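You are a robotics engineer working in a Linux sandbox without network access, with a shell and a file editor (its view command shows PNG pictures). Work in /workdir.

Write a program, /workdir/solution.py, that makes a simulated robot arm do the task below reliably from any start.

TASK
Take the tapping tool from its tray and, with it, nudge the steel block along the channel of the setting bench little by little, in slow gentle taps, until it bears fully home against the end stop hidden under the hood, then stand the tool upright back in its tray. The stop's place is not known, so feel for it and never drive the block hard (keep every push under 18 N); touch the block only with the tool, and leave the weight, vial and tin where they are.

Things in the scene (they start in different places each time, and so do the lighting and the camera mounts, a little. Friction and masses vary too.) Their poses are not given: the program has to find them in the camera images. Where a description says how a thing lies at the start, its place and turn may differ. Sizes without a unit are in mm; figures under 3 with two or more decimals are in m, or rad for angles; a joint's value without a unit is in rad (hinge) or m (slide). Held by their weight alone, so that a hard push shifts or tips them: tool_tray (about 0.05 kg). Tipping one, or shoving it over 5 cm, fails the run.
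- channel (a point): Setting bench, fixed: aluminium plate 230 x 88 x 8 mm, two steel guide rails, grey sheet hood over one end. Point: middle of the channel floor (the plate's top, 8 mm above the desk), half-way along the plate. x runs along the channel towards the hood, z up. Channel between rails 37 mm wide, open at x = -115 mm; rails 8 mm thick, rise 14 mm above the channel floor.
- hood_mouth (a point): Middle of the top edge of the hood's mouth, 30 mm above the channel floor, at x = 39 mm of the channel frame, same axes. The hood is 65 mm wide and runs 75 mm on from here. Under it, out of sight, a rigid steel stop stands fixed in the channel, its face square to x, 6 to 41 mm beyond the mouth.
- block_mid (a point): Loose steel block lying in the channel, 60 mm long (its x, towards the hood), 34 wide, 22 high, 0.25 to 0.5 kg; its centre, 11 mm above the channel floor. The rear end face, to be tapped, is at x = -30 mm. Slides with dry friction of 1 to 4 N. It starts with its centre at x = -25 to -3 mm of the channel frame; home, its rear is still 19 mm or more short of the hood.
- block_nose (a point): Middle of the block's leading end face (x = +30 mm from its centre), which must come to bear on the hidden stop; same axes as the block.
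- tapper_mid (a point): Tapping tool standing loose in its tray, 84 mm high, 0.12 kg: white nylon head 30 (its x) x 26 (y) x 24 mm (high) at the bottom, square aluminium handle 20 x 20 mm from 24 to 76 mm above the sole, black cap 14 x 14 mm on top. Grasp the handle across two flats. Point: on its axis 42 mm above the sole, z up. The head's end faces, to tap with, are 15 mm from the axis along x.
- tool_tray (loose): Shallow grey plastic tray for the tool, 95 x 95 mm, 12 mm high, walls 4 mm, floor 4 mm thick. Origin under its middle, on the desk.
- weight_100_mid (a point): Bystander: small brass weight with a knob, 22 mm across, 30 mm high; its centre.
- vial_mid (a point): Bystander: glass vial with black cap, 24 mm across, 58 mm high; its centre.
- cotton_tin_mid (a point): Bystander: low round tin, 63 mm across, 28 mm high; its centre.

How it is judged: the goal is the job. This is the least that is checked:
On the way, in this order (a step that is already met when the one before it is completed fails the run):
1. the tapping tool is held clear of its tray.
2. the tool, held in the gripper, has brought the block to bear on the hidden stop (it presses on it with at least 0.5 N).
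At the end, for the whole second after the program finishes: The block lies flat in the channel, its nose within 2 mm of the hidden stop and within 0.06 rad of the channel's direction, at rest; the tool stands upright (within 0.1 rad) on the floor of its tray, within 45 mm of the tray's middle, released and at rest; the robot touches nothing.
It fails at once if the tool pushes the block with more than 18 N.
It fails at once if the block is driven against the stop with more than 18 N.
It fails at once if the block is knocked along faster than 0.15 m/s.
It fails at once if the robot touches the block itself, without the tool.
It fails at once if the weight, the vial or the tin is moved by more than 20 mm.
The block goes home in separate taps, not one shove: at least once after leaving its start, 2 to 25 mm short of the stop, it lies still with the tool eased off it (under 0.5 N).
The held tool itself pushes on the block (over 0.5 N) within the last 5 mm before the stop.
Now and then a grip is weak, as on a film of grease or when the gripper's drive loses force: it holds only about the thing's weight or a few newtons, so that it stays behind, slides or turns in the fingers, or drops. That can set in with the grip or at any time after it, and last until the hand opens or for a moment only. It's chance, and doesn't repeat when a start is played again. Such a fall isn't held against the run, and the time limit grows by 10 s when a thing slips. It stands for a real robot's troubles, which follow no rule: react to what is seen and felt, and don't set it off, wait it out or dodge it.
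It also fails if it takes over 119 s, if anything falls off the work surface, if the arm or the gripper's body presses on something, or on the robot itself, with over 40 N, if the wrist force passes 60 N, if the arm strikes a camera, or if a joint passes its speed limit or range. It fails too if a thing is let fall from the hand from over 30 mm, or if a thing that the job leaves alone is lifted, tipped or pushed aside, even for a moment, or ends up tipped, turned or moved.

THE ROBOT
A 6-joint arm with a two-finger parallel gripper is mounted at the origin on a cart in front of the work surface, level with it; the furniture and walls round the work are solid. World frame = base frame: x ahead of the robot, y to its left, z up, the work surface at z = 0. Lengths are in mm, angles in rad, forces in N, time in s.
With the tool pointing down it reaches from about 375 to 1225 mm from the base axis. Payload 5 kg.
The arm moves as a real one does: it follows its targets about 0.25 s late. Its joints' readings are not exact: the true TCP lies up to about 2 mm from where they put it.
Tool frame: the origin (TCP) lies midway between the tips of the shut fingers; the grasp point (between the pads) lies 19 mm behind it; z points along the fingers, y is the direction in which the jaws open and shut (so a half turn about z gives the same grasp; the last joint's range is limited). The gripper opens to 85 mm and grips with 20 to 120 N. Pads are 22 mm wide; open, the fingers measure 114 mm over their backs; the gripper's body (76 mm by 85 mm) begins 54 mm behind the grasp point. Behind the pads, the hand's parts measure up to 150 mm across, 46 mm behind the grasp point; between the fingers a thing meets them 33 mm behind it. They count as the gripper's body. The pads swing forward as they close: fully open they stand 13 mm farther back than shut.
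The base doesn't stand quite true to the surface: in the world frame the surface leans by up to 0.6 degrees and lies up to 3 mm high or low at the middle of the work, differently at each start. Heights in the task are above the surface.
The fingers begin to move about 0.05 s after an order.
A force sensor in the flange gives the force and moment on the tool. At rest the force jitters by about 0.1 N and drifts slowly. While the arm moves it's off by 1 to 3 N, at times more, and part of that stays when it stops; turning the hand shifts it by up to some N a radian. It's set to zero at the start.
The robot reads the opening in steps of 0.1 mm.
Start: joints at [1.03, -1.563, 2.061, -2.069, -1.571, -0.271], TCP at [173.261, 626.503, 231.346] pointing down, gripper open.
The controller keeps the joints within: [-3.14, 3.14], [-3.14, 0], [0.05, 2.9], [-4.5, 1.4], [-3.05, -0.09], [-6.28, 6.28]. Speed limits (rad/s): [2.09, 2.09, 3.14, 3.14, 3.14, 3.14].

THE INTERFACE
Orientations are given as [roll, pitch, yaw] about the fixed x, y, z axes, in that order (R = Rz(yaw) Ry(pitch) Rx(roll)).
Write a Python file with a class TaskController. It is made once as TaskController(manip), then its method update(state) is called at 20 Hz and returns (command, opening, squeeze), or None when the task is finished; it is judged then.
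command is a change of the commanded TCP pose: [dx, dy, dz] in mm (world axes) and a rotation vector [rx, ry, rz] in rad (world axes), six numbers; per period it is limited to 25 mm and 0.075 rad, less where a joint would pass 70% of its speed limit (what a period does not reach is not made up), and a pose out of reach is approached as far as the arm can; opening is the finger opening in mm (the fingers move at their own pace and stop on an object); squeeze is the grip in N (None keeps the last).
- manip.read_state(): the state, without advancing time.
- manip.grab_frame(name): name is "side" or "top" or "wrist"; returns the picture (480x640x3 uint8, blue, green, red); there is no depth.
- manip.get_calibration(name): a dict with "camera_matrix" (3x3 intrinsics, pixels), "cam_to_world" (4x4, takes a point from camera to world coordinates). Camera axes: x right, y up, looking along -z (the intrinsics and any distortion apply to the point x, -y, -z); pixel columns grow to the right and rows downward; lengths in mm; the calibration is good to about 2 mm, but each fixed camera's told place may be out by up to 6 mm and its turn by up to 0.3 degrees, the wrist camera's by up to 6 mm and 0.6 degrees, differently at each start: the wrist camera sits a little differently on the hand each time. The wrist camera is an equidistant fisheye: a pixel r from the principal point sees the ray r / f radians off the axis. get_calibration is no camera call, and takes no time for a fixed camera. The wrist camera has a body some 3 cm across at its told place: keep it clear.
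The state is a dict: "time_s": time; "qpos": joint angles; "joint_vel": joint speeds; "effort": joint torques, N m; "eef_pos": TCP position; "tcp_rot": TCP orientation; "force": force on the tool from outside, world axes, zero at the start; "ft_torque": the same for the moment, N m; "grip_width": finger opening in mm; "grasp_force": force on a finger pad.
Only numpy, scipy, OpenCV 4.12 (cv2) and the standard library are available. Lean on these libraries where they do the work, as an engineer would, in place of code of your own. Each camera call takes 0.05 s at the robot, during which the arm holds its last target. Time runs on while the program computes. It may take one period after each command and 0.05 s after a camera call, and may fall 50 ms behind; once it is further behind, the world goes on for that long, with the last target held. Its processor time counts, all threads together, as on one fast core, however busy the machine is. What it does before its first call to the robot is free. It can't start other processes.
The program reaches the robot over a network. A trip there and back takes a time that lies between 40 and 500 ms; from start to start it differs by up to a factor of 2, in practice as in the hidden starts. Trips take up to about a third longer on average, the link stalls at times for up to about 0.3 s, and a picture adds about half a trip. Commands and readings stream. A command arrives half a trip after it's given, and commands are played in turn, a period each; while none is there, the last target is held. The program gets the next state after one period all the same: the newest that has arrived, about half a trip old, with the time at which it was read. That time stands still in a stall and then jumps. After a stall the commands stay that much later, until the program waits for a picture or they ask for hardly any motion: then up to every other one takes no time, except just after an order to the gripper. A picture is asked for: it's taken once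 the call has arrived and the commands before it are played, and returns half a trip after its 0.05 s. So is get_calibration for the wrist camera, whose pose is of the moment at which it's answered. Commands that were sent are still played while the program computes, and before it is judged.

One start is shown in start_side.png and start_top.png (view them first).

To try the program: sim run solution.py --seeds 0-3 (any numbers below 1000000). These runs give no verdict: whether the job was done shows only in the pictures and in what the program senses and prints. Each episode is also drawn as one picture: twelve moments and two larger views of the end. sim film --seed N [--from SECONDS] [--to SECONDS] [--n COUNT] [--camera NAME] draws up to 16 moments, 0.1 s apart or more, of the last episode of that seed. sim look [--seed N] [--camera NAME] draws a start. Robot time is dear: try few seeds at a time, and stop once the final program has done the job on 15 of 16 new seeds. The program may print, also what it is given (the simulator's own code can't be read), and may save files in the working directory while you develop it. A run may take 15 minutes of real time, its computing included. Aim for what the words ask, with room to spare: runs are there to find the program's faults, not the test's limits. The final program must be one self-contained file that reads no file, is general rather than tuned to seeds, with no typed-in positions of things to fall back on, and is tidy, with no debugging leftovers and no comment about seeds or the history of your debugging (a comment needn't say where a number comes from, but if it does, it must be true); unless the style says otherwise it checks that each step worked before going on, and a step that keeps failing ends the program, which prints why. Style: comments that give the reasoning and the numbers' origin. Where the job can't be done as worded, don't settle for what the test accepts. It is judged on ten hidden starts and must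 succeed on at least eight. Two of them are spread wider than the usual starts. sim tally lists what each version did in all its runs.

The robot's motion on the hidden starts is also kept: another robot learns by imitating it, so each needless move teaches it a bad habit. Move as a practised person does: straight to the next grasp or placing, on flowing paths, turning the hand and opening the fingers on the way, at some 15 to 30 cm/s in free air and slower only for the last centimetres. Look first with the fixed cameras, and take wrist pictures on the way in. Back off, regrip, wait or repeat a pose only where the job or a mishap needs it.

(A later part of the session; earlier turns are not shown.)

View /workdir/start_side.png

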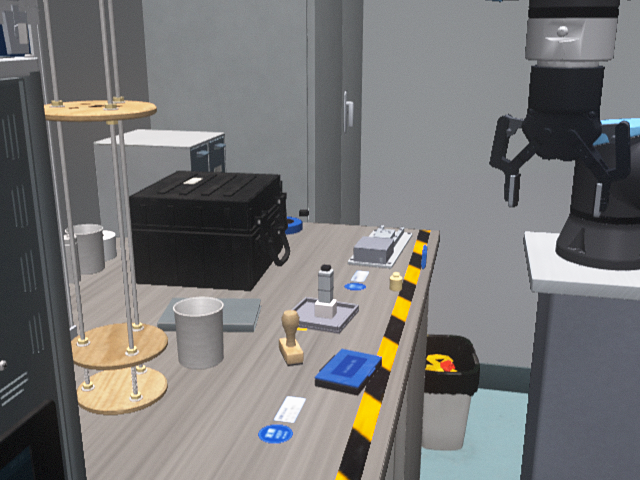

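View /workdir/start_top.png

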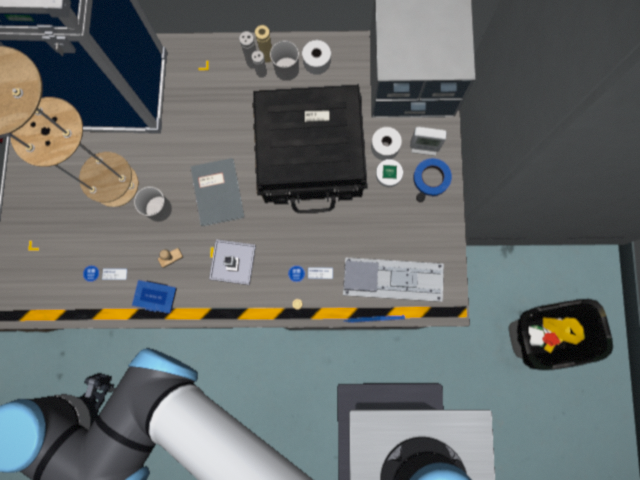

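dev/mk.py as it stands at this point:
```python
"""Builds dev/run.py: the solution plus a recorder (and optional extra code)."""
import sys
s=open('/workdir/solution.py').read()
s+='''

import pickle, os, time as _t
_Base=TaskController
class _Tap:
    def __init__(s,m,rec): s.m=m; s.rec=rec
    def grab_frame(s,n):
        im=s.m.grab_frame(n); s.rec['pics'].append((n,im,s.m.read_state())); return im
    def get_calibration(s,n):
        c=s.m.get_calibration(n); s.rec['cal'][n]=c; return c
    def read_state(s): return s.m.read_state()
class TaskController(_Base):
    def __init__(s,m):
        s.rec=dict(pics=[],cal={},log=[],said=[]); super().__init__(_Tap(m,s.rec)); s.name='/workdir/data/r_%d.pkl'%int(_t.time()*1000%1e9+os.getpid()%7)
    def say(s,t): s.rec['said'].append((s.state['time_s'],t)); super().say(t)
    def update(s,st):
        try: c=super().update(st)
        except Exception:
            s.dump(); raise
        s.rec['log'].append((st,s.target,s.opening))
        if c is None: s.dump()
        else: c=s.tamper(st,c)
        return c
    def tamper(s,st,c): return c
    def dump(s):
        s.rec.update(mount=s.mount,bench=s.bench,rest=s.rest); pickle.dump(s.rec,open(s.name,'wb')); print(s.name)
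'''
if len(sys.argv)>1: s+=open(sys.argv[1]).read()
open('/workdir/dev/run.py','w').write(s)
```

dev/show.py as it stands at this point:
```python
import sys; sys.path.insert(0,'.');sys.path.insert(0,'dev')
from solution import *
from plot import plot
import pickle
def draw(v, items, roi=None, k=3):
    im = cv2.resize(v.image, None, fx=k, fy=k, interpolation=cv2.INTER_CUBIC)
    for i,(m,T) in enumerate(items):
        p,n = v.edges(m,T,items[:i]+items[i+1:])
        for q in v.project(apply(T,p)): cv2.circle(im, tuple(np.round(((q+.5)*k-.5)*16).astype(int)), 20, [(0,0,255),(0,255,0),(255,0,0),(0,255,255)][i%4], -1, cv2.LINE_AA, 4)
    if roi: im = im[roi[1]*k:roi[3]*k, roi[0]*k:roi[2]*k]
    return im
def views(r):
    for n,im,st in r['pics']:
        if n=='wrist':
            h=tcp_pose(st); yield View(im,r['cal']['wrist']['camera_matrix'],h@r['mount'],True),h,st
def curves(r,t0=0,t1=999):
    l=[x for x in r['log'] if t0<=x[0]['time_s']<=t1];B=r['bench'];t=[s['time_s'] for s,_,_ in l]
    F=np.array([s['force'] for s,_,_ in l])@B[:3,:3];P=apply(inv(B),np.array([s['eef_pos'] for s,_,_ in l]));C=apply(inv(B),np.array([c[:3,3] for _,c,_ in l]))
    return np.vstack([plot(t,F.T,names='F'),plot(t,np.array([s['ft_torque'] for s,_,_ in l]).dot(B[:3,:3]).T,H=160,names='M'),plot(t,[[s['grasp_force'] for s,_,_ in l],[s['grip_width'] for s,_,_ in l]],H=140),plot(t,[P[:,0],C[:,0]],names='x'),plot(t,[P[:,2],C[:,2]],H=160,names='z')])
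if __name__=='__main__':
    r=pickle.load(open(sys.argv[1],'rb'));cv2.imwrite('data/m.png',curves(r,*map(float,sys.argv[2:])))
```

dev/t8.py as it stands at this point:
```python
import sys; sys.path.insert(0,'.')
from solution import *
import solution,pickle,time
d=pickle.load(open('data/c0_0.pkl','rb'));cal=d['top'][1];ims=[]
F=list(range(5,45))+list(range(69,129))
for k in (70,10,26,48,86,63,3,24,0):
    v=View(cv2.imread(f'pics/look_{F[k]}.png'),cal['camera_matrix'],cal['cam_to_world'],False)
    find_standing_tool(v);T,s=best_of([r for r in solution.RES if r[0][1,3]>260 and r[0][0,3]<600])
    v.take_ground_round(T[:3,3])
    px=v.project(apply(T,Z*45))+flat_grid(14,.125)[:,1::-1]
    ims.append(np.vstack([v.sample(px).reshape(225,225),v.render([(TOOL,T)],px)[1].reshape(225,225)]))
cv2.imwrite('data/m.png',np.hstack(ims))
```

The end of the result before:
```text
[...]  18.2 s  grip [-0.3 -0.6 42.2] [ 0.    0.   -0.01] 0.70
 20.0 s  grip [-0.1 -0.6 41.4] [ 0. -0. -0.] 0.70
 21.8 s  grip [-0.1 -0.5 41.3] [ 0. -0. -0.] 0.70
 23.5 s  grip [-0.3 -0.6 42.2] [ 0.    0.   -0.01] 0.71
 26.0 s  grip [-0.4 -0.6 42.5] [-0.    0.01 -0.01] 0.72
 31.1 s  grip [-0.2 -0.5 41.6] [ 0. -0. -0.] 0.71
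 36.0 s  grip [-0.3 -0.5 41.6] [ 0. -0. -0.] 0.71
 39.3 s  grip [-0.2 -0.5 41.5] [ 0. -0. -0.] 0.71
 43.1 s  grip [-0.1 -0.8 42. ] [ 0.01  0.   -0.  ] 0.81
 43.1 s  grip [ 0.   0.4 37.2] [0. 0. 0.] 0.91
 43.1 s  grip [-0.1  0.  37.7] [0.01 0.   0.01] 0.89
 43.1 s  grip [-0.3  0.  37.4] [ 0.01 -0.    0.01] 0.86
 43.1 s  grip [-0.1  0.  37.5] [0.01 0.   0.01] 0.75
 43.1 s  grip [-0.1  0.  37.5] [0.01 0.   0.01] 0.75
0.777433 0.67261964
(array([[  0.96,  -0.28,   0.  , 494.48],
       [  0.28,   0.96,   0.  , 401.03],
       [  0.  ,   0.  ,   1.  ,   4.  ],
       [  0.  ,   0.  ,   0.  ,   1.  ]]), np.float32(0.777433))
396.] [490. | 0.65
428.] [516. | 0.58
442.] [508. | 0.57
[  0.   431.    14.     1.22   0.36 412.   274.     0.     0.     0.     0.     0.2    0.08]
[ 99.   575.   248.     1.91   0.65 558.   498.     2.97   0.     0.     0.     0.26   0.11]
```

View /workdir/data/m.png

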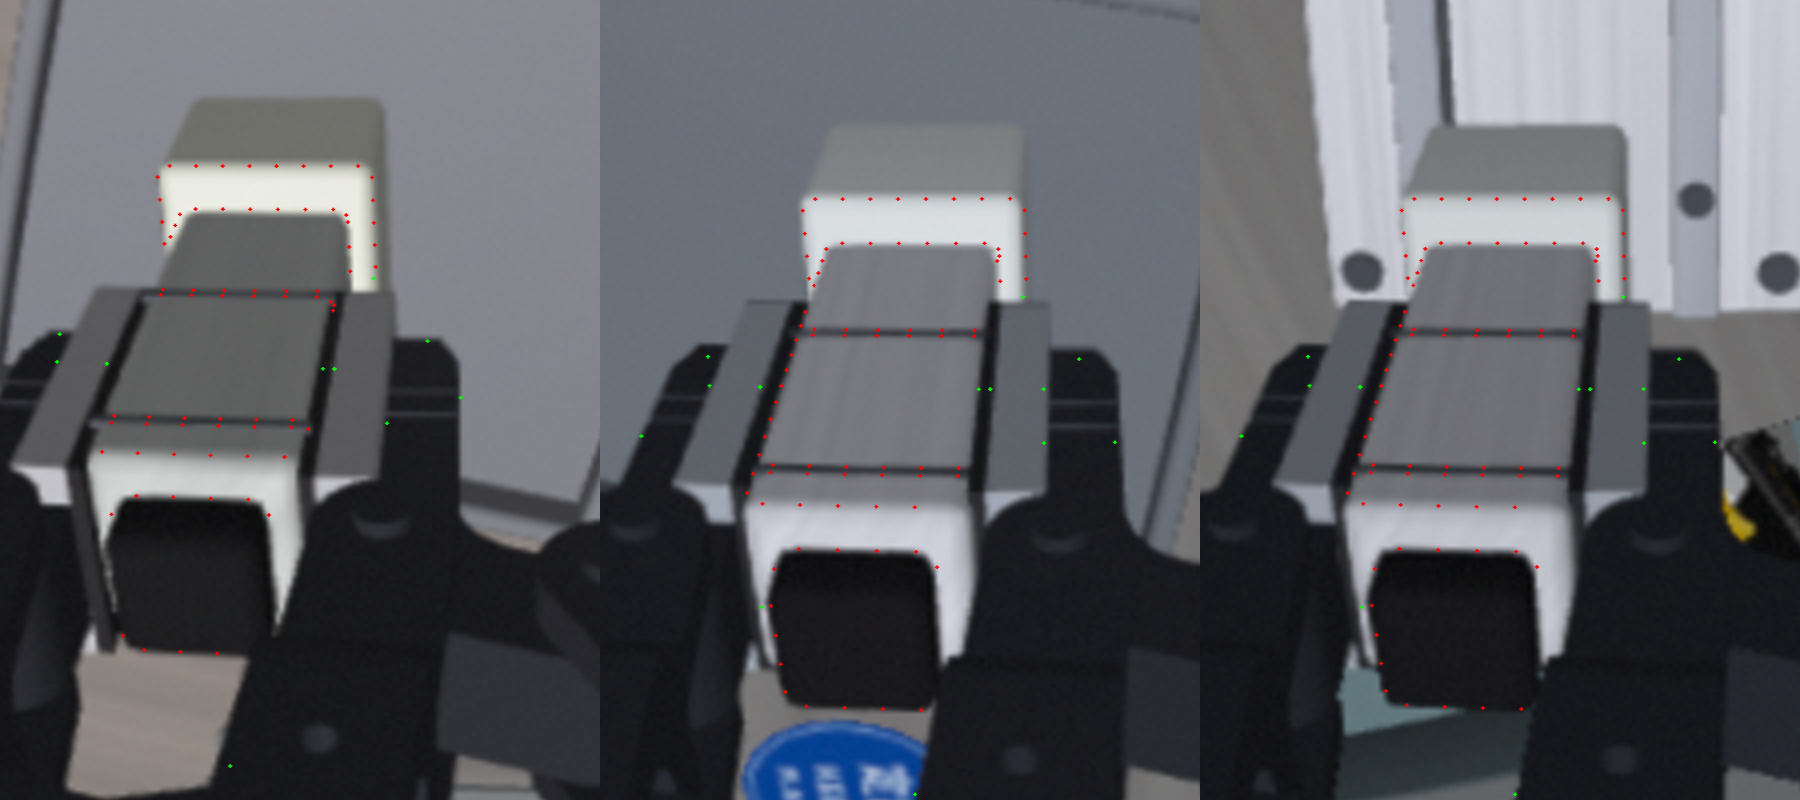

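```bash
cd /workdir; python3 dev/mk.py; sim run dev/run.py --seeds 2-7 > data/o.txt; grep -v -E "^ +[0-9.]+ s  (tap|bench)" data/o.txt | awk '/grip/{n++; if(n>2 && $0 ~ /XX/) next} {print}' | cut -c1-150
```

```text
seed 2: ran (53.3 s, 0.73 s of it while the program computed)
  peaks (forces smoothed over 0.04 s; joint_speed as a share of its limit): {'wrist_N': 10.43, 'joint_speed': 0.28}
  printed:
    0.7916095 0.5456074
      4.5 s  tool [493.5 432.8   4. ] 1.73 0.79 top [498. 434.   4.] 1.75
      6.6 s  grip [-1.1 -0.5 41.1] [ 0.001  0.002 -0.003] 0.87
     10.0 s  grip [-1.7 -0.5 42.6] [-0.004  0.008 -0.007] 0.88
     13.1 s  grip [-1.5 -0.4 42.4] [-0.005  0.008 -0.011] 0.87
     14.7 s  grip [-1.5 -0.4 42.4] [-0.005  0.008 -0.01 ] 0.87
     16.3 s  grip [-1.5 -0.4 42.3] [-0.004  0.007 -0.01 ] 0.87
     17.9 s  grip [-1.5 -0.4 42.2] [-0.004  0.007 -0.011] 0.87
     19.5 s  grip [-1.5 -0.4 42.3] [-0.004  0.008 -0.011] 0.87
     21.2 s  grip [-1.5 -0.4 42.3] [-0.004  0.008 -0.011] 0.87
     22.9 s  grip [-1.6 -0.4 42.5] [-0.005  0.008 -0.011] 0.87
     26.9 s  grip [-1.6 -0.4 42.7] [-0.005  0.009 -0.01 ] 0.87
     31.3 s  grip [-1.6 -0.4 42.6] [-0.005  0.009 -0.01 ] 0.87
     35.6 s  grip [-1.4 -0.4 42. ] [-0.004  0.005 -0.011] 0.87
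     39.9 s  grip [-1.6 -0.4 42.4] [-0.004  0.007 -0.011] 0.87
     44.4 s  grip [-1.5 -0.4 42.3] [-0.004  0.007 -0.011] 0.87
     46.0 s  grip [-1.6 -0.4 42.4] [-0.005  0.008 -0.01 ] 0.88
     48.8 s  grip [-1.7 -0.5 43.1] [-0.006  0.011 -0.009] 0.88
    0.8013677 0.52984613
     51.7 s  tool [-0.1  0.9  0. ] 0.80
     51.7 s  done: the block is home and the tool stands in its tray
    /workdir/data/r_215323700.pkl
seed 3: ran (32.95 s, 0.55 s of it while the program computed)
  peaks (forces smoothed over 0.04 s; joint_speed as a share of its limit): {'wrist_N': 8.99, 'joint_speed': 0.46}
  printed:
    0.56970274 0.4752056
      5.2 s  tool [456.9 402.4   4. ] 0.10 0.57 top [454. 398.   4.] 0.00
      7.3 s  grip [-1.2 -0.6 46.1] [-0.002 -0.002 -0.001] 0.82
     11.5 s  grip [-2.7 -0.6 49. ] [-0.007  0.001 -0.004] 0.79
     14.4 s  grip [-2.  -0.5 47.6] [-0.007 -0.001 -0.006] 0.77
     16.0 s  grip [-2.  -0.5 47.6] [-0.007 -0.002 -0.007] 0.77
     17.6 s  grip [-1.7 -0.5 46.4] [-0.006 -0.007 -0.006] 0.77
     19.1 s  grip [-1.2 -0.4 45.1] [-0.004 -0.012 -0.005] 0.81
     21.2 s  grip [-1.3 -0.4 45.1] [-0.004 -0.013 -0.005] 0.80
     24.4 s  grip [-1.3 -0.4 45.1] [-0.004 -0.013 -0.005] 0.81
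     28.3 s  grip [-1.2 -0.5 45.8] [-0.004 -0.006 -0.005] 0.83
    0.7210245 0.560793
     31.4 s  tool [-0.1 -0.2  0. ] 0.72
     31.4 s  done: the block is home and the tool stands in its tray
    /workdir/data/r_215323755.pkl
seed 4: ran (60.18 s, 0.59 s of it while the program computed)
  peaks (forces smoothed over 0.04 s; joint_speed as a share of its limit): {'wrist_N': 10.74, 'joint_speed': 0.5}
  printed:
    0.7097838 0.46614918
      5.9 s  tool [492.5 393.5   4. ] 0.02 0.71 top [486. 398.   4.] 0.00
     13.1 s  grip [-4.6 -0.5 38.7] [ 0.002 -0.002 -0.001] 0.82
     16.8 s  grip [-5.3 -0.6 38.7] [ 0.002 -0.009 -0.002] 0.86
     20.0 s  grip [-5.1 -0.5 38.3] [ 0.003 -0.01  -0.003] 0.83
     21.8 s  grip [-4.7 -0.5 38.2] [ 0.003 -0.005 -0.003] 0.83
     23.5 s  grip [-4.7 -0.5 38.1] [ 0.003 -0.006 -0.002] 0.83
     25.2 s  grip [-4.7 -0.5 38.1] [ 0.003 -0.006 -0.002] 0.83
     29.6 s  grip [-5.1 -0.5 38.3] [ 0.003 -0.01  -0.003] 0.81
     34.5 s  grip [-4.7 -0.5 38.2] [ 0.003 -0.006 -0.003] 0.83
     39.5 s  grip [-5.5 -0.5 38.3] [ 0.003 -0.014 -0.003] 0.83
     44.5 s  grip [-5.5 -0.5 38.4] [ 0.003 -0.014 -0.003] 0.83
     49.5 s  grip [-5.9 -0.6 39.3] [ 0.    -0.012 -0.002] 0.84
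     52.0 s  grip [-5.1 -0.5 38.2] [ 0.003 -0.011 -0.003] 0.84
     55.4 s  grip [-5.  -0.7 39.8] [ 0.     0.003 -0.002] 0.78
    0.679189 0.49815807
     58.7 s  tool [ 0.5 -0.1  0. ] 0.68
     58.7 s  done: the block is home and the tool stands in its tray
    /workdir/data/r_215323761.pkl
seed 5: ran (39.83 s, 0.71 s of it while the program computed)
  peaks (forces smoothed over 0.04 s; joint_speed as a share of its limit): {'wrist_N': 10.5, 'joint_speed': 0.5}
  printed:
    0.78729033 0.5301933
      4.8 s  tool [474.1 427.4   4. ] 0.22 0.79 top [474. 428.   4.] 0.17
      7.0 s  grip [-1.7 -0.3 40.2] [ 0.004 -0.001  0.001] 0.86
     10.6 s  grip [-1.6 -0.4 40.1] [ 0.005 -0.     0.003] 0.87
     13.6 s  grip [-1.9 -0.4 39.8] [ 0.006 -0.006  0.003] 0.86
     15.3 s  grip [-1.9 -0.4 39.8] [ 0.006 -0.006  0.003] 0.86
     17.1 s  grip [-1.9 -0.4 39.8] [ 0.006 -0.006  0.003] 0.86
     18.7 s  grip [-1.9 -0.4 39.8] [ 0.006 -0.007  0.003] 0.86
     20.4 s  grip [-1.9 -0.4 39.8] [ 0.006 -0.007  0.003] 0.86
     22.1 s  grip [-1.9 -0.4 39.8] [ 0.006 -0.006  0.003] 0.86
     23.7 s  grip [-1.9 -0.4 39.8] [ 0.006 -0.007  0.003] 0.86
     27.4 s  grip [-2.1 -0.4 40.2] [ 0.004 -0.006  0.004] 0.86
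     31.9 s  grip [-1.9 -0.4 39.8] [ 0.006 -0.007  0.003] 0.86
     35.2 s  grip [-1.  -0.4 40.1] [0.006 0.006 0.005] 0.85
    0.81960356 0.52869725
     38.3 s  tool [-0.4 -0.7  0. ] 0.82
     38.3 s  done: the block is home and the tool stands in its tray
    /workdir/data/r_215323579.pkl
seed 6: ran (65.97 s, 1.18 s of it while the program computed)
  peaks (forces smoothed over 0.04 s; joint_speed as a share of its limit): {'wrist_N': 10.45, 'joint_speed': 0.29}
  printed:
    0.8533211 0.60447663
      5.1 s  tool [461.7 306.6   4. ] 1.66 0.85 top [460. 308.   4.] 1.75
      7.3 s  grip [ 0.5 -0.7 38.3] [ 0.004  0.001 -0.001] 0.87
     10.4 s  grip [ 0.1 -0.6 38.2] [ 0.003 -0.006 -0.002] 0.86
     13.5 s  grip [ 0.2 -0.6 38.1] [ 0.003 -0.005 -0.004] 0.86
     15.2 s  grip [ 0.1 -0.6 38.1] [ 0.003 -0.005 -0.004] 0.86
     16.9 s  grip [ 0.1 -0.6 38.1] [ 0.003 -0.005 -0.004] 0.86
     18.7 s  grip [ 0.2 -0.6 38.1] [ 0.003 -0.005 -0.003] 0.86
     20.4 s  grip [ 0.1 -0.6 38.1] [ 0.003 -0.005 -0.004] 0.86
     24.8 s  grip [ 0.1 -0.6 38.2] [ 0.003 -0.005 -0.004] 0.87
     29.1 s  grip [ 0.4 -0.6 38.1] [ 0.003 -0.002 -0.004] 0.85
     33.6 s  grip [ 0.4 -0.6 38.1] [ 0.003 -0.002 -0.004] 0.85
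     38.3 s  grip [ 0.5 -0.6 38.1] [ 0.003 -0.002 -0.004] 0.85
     42.8 s  grip [ 0.2 -0.6 38.1] [ 0.003 -0.005 -0.003] 0.87
     47.4 s  grip [ 0.6 -0.6 38.3] [ 0.003  0.001 -0.003] 0.84
     51.9 s  grip [ 0.6 -0.6 38.1] [ 0.003  0.    -0.003] 0.84
     56.5 s  grip [ 0.6 -0.6 38.1] [ 0.003  0.001 -0.003] 0.84
     58.8 s  grip [ 0.5 -0.6 38.1] [ 0.003 -0.001 -0.004] 0.85
     61.4 s  grip [ 0.6 -0.7 38.2] [ 0.005  0.002 -0.003] 0.85
    0.6866185 0.4784175
     64.5 s  tool [ 0.4 -0.4  0. ] 0.69
     64.5 s  done: the block is home and the tool stands in its tray
    /workdir/data/r_215345697.pkl
seed 7: ran (42.7 s, 0.88 s of it while the program computed)
  peaks (forces smoothed over 0.04 s; joint_speed as a share of its limit): {'wrist_N': 10.68, 'joint_speed': 0.53}
  printed:
    0.82286936 0.6144762
      5.3 s  tool [438.9 289.    4. ] 0.13 0.82 top [438. 290.   4.] 0.17
      7.5 s  grip [-0.4 -0.4 38.8] [-0.001  0.002 -0.004] 0.81
     11.1 s  grip [-1.  -0.5 39.4] [-0.001 -0.001 -0.007] 0.86
     14.2 s  grip [-0.3 -0.5 39. ] [-0.002  0.005 -0.009] 0.81
     16.0 s  grip [-0.3 -0.5 39.1] [-0.003  0.005 -0.009] 0.81
     17.7 s  grip [-0.3 -0.5 39.1] [-0.002  0.005 -0.009] 0.81
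     19.5 s  grip [-0.3 -0.5 39.1] [-0.002  0.005 -0.009] 0.80
     22.6 s  grip [-0.4 -0.5 39.2] [-0.002  0.006 -0.008] 0.81
     27.1 s  grip [-0.3 -0.5 39.1] [-0.002  0.005 -0.009] 0.81
     31.7 s  grip [-0.3 -0.5 39.1] [-0.002  0.006 -0.009] 0.81
     34.7 s  grip [-0.3 -0.5 39.1] [-0.002  0.006 -0.009] 0.80
     38.0 s  grip [-0.4 -0.4 39.8] [-0.003  0.011 -0.008] 0.81
    0.70887375 0.5205026
     41.2 s  tool [-0.5 -0.7  0. ] 0.71
     41.2 s  done: the block is home and the tool stands in its tray
    /workdir/data/r_215348756.pkl
seed 2 drawn, picture: /workdir/pics/film_11_2.png
seed 3 drawn, picture: /workdir/pics/film_11_3.png
seed 4 drawn, picture: /workdir/pics/film_11_4.png
seed 5 drawn, picture: /workdir/pics/film_11_5.png
seed 6 drawn, picture: /workdir/pics/film_11_6.png
seed 7 drawn, picture: /workdir/pics/film_11_7.png
6 run
```

```bash
cd /workdir; grep -E "seed .: ran|bench|tap" data/o.txt | awk '/seed/{n=0} {n++; if(n<=4) print; else last=$0} /push [6-9]/{print; getline; print}' | cut -c1-150; python3 - <<'E'
import sys; sys.path.insert(0,'dev')
from show import *
np.set_printoptions(precision=2,suppress=True,linewidth=200)
r=pickle.load(open('data/r_215323755.pkl','rb'));V=list(views(r))
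c=TaskController(None);c.bench=r['bench'];c.block=None
v,h,c.state=V[1];T,_=place_standing_tool(v,pose([454,398,4]),21);o=[draw(v,[(TOOL,T)],(230,170,380,370),4)]
v,h,c.state=V[2];g=c.see_grip(v,h,GOOD_GRIP,.002);o+=[draw(v,[(TOOL,h@g),(SHUT_HAND,h)],(200,220,350,420),4)]
v,h,c.state=V[3];g=c.see_grip(v,h,g);o+=[draw(v,[(TOOL,h@g),(SHUT_HAND,h),(BENCH,c.bench)],(200,220,350,420),4)]
cv2.imwrite('data/m.png',np.hstack(o))
E
```

View /workdir/data/m.png

```text
seed 2: ran (53.3 s, 0.73 s of it while the program computed)
     10.0 s  bench [466.1 165.    4.5] [-0.006 -0.     1.289] 0.69 block [-19.3  -0.1] 0.83 sole [-61.9  -2.7  41.6]
     12.0 s  tap 8.5 free 35.3 push 1.1
     13.1 s  bench [465.9 165.1   4.9] [-1.000e-03 -4.000e-03  1.289e+00] 0.70 block [-13.4   0.2] 0.87 sole [-61.3  -0.2   5.8]
     45.1 s  tap 58.2 free 57.2 push 6.8
     46.0 s  bench [465.9 164.8   5.5] [ 0.003 -0.003  1.287] 0.73 block [35.9  0.8] 0.82 sole [-12.2  -0.    5. ]
seed 3: ran (32.95 s, 0.55 s of it while the program computed)
     11.5 s  bench [513.1  14.7   1.6] [-0.005  0.013  1.633] 0.78 block [-8.9  0.1] 0.80 sole [-68.8   0.6  43.6]
     13.5 s  tap 8.5 free 24.9 push 1.0
     14.4 s  bench [513.1  14.7   1.7] [0.006 0.005 1.633] 0.78 block [-2.6  0.1] 0.90 sole [-50.7   0.3   6.2]
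     23.6 s  tap 29.2 free 28.2 push 6.9
     24.4 s  bench [513.3  14.3   2.3] [0.006 0.009 1.633] 0.73 block [18.   0.1] 0.88 sole [-30.5   0.3   5.3]
seed 4: ran (60.18 s, 0.59 s of it while the program computed)
     16.8 s  bench [489.  142.3   9.7] [-0.002  0.009  1.284] 0.87 block [-5.8 -0.1] 0.80 sole [-62.6   7.5  35.8]
     18.9 s  tap 8.5 free 21.8 push 0.8
     20.0 s  bench [489.  142.1   9.9] [0.003 0.006 1.285] 0.87 block [-0.4  0. ] 0.75 sole [-47.6   0.1   5.9]
     51.0 s  tap 45.6 free 44.6 push 7.3
     52.0 s  bench [489.1 141.7  10.6] [0.003 0.009 1.283] 0.80 block [36.2  0.5] 0.80 sole [-11.1   0.4   5. ]
seed 5: ran (39.83 s, 0.71 s of it while the program computed)
     10.6 s  bench [468.5 181.9   5.1] [-0.    -0.003  1.445] 0.78 block [-20.1  -0.2] 0.67 sole [-64.8   2.9  41.2]
     12.6 s  tap 8.5 free 36.1 push 0.0
     13.6 s  bench [468.3 181.9   5.6] [ 0.    -0.007  1.445] 0.83 block [-15.2  -0.4] 0.88 sole [-62.   -0.2   5.7]
     30.9 s  tap 43.9 free 42.9 push 6.6
     31.9 s  bench [468.3 181.3   5.8] [-1.000e-03 -4.000e-03  1.444e+00] 0.87 block [20.1 -0.4] 0.88 sole [-27.1  -0.1   5.2]
seed 6: ran (65.97 s, 1.18 s of it while the program computed)
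     10.4 s  bench [530.   94.7   7.8] [-0.005  0.005  1.488] 0.77 block [-10.   -0.4] 0.69 sole [-65.    0.6  38. ]
     12.4 s  tap 8.5 free 26.0 push -0.0
     13.5 s  bench [529.9  94.8   8.6] [-1.000e-03  4.000e-03  1.488e+00] 0.77 block [-5.4 -0.1] 0.67 sole [-52.    0.    5.2]
     57.9 s  tap 63.4 free 62.4 push 7.4
     58.8 s  bench [530.2  94.3   9.4] [0.003 0.007 1.486] 0.82 block [49.3 -0.7] 0.82 sole [2.5 0.4 4.3]
seed 7: ran (42.7 s, 0.88 s of it while the program computed)
     11.1 s  bench [455.3  26.7   5.5] [-0.006  0.002  1.386] 0.80 block [-7.6  0.1] 0.83 sole [-64.7   1.6  40.4]
     13.2 s  tap 8.5 free 23.6 push -0.1
     14.2 s  bench [455.3  26.8   5.8] [2.000e-03 1.000e-03 1.386e+00] 0.77 block [-2.7  0.3] 0.91 sole [-49.6   0.1   5.7]
     33.6 s  tap 37.1 free 36.1 push 7.4
     34.7 s  bench [455.5  26.5   6.4] [0.002 0.002 1.385] 0.74 block [25.3  0.6] 0.92 sole [-21.7   0.4   5.1]
0.56970274 0.4752056
  7.3 s  grip [-1.2 -0.6 46.1] [-0. -0. -0.] 0.82
 11.5 s  grip [-2.7 -0.6 49. ] [-0.01  0.   -0.  ] 0.79
```

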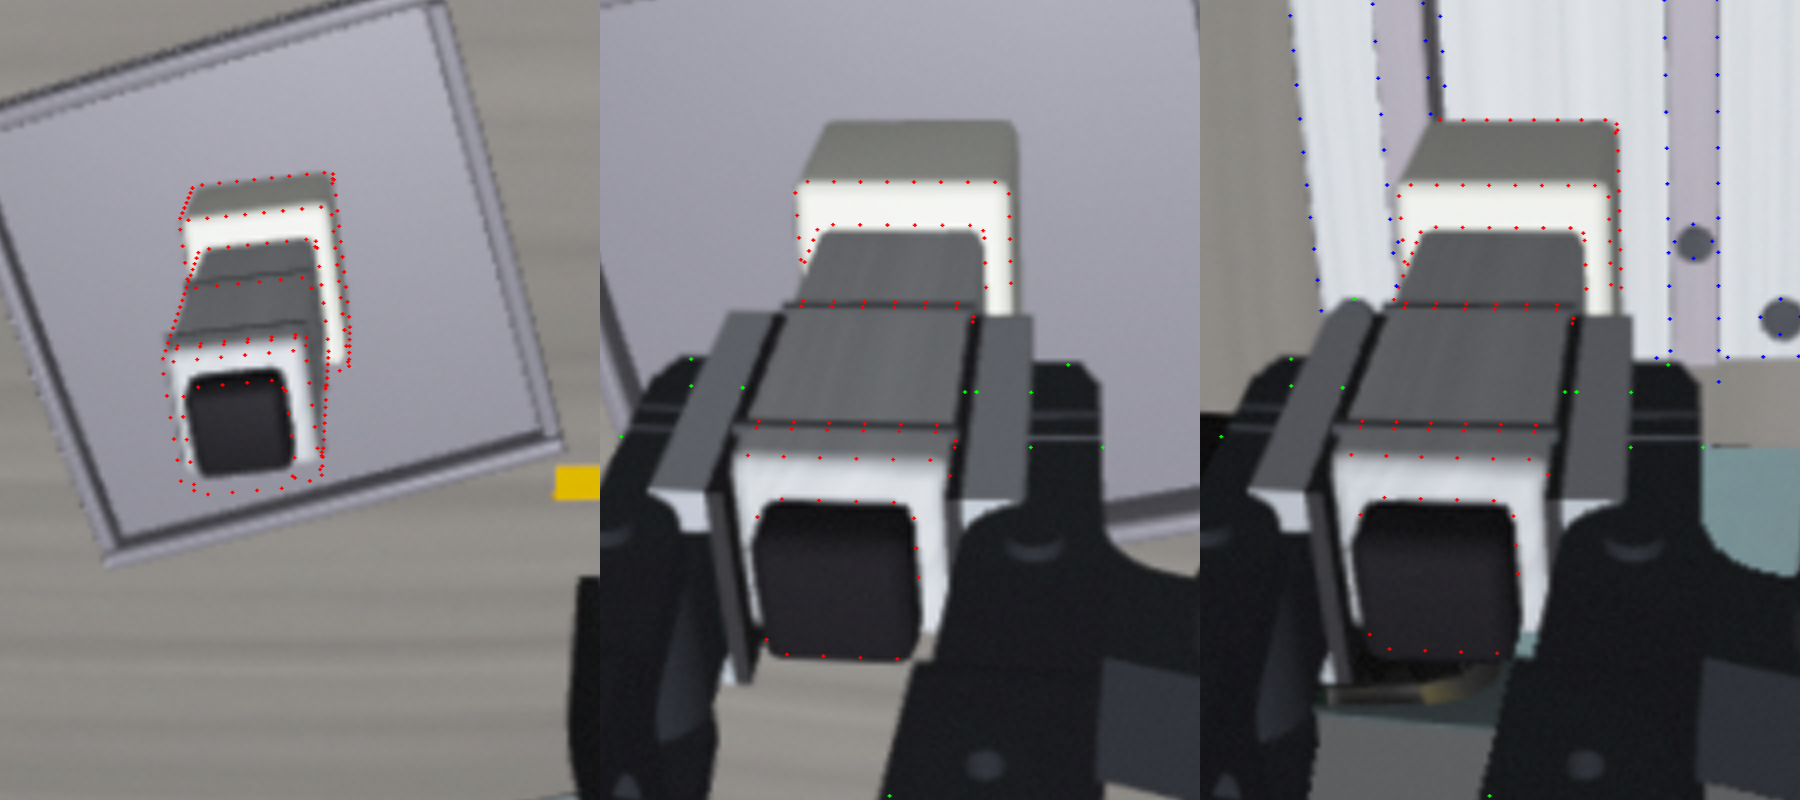

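```bash
cd /workdir; python3 - <<'E'
import sys; sys.path.insert(0,'dev')
from show import *
np.set_printoptions(precision=1,suppress=True,linewidth=200)
d=pickle.load(open('data/c0_0.pkl','rb'));im,cal=d['side'];v=View(im,cal['camera_matrix'],cal['cam_to_world'],False)
def g(px): r=v.rays(np.array([px],float))[0];return v.eye-r*v.eye[2]/r[2]
for n,b,t in (('case',(250,296),(252,204)),('stamp',(284,368),(284,317)),('cup',(195,367),(192,315))):
    P=g(b);zs=np.arange(0,300);print(n,P,zs[np.argmin(abs(v.project(P+zs[:,None]*Z)[:,1]-t[1]))])
import glob
for f in sorted(glob.glob('data/r_*.pkl')):
    r=pickle.load(open(f,'rb'));V=list(views(r));c=TaskController(None);c.bench=r['bench'];c.block=None;c.say=lambda t:0
    v,h,c.state=V[2];U=h@c.see_grip(v,h,GOOD_GRIP,.002)
    v,h,_=V[1];G=pose([*U[:2,3],4],Z*yaw_of(U));v.take_ground_round(G[:3,3])
    T,_=v.search(TOOL,[G],grid(span(9,1.5),span(9,1.5),span(6,3)));T,s=v.fit(TOOL,T,[4,4,3,0,0,.2])
    print(f,T[:3,3],U[:3,3],round(s,2),r['bench'][2,3].round(1))
E
```

```text
case [632.1 348.4   0. ] 167
stamp [494.1 593.9   0. ] 77
cup [617.3 617.1   0. ] 79
data/r_215010768.pkl [495.  398.   -2.7] [495.3 399.7   1.9] 0.79 3.5
data/r_215323579.pkl [472.9 427.5   0.6] [472.6 427.5   3. ] 0.79 5.1
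data/r_215323700.pkl [493.4 432.    1.8] [493.4 431.8   2.3] 0.81 4.5
data/r_215323755.pkl [459.7 401.7  -7.7] [458.3 402.   -2.9] 0.76 1.6
data/r_215323761.pkl [493.3 393.3   1.9] [488.1 394.    4.6] 0.71 9.7
data/r_215345697.pkl [461.7 305.9   2.2] [461.2 307.1   4.9] 0.86 7.8
data/r_215348756.pkl [437.5 289.1   0.8] [438.8 289.4   4.5] 0.81 5.5
```

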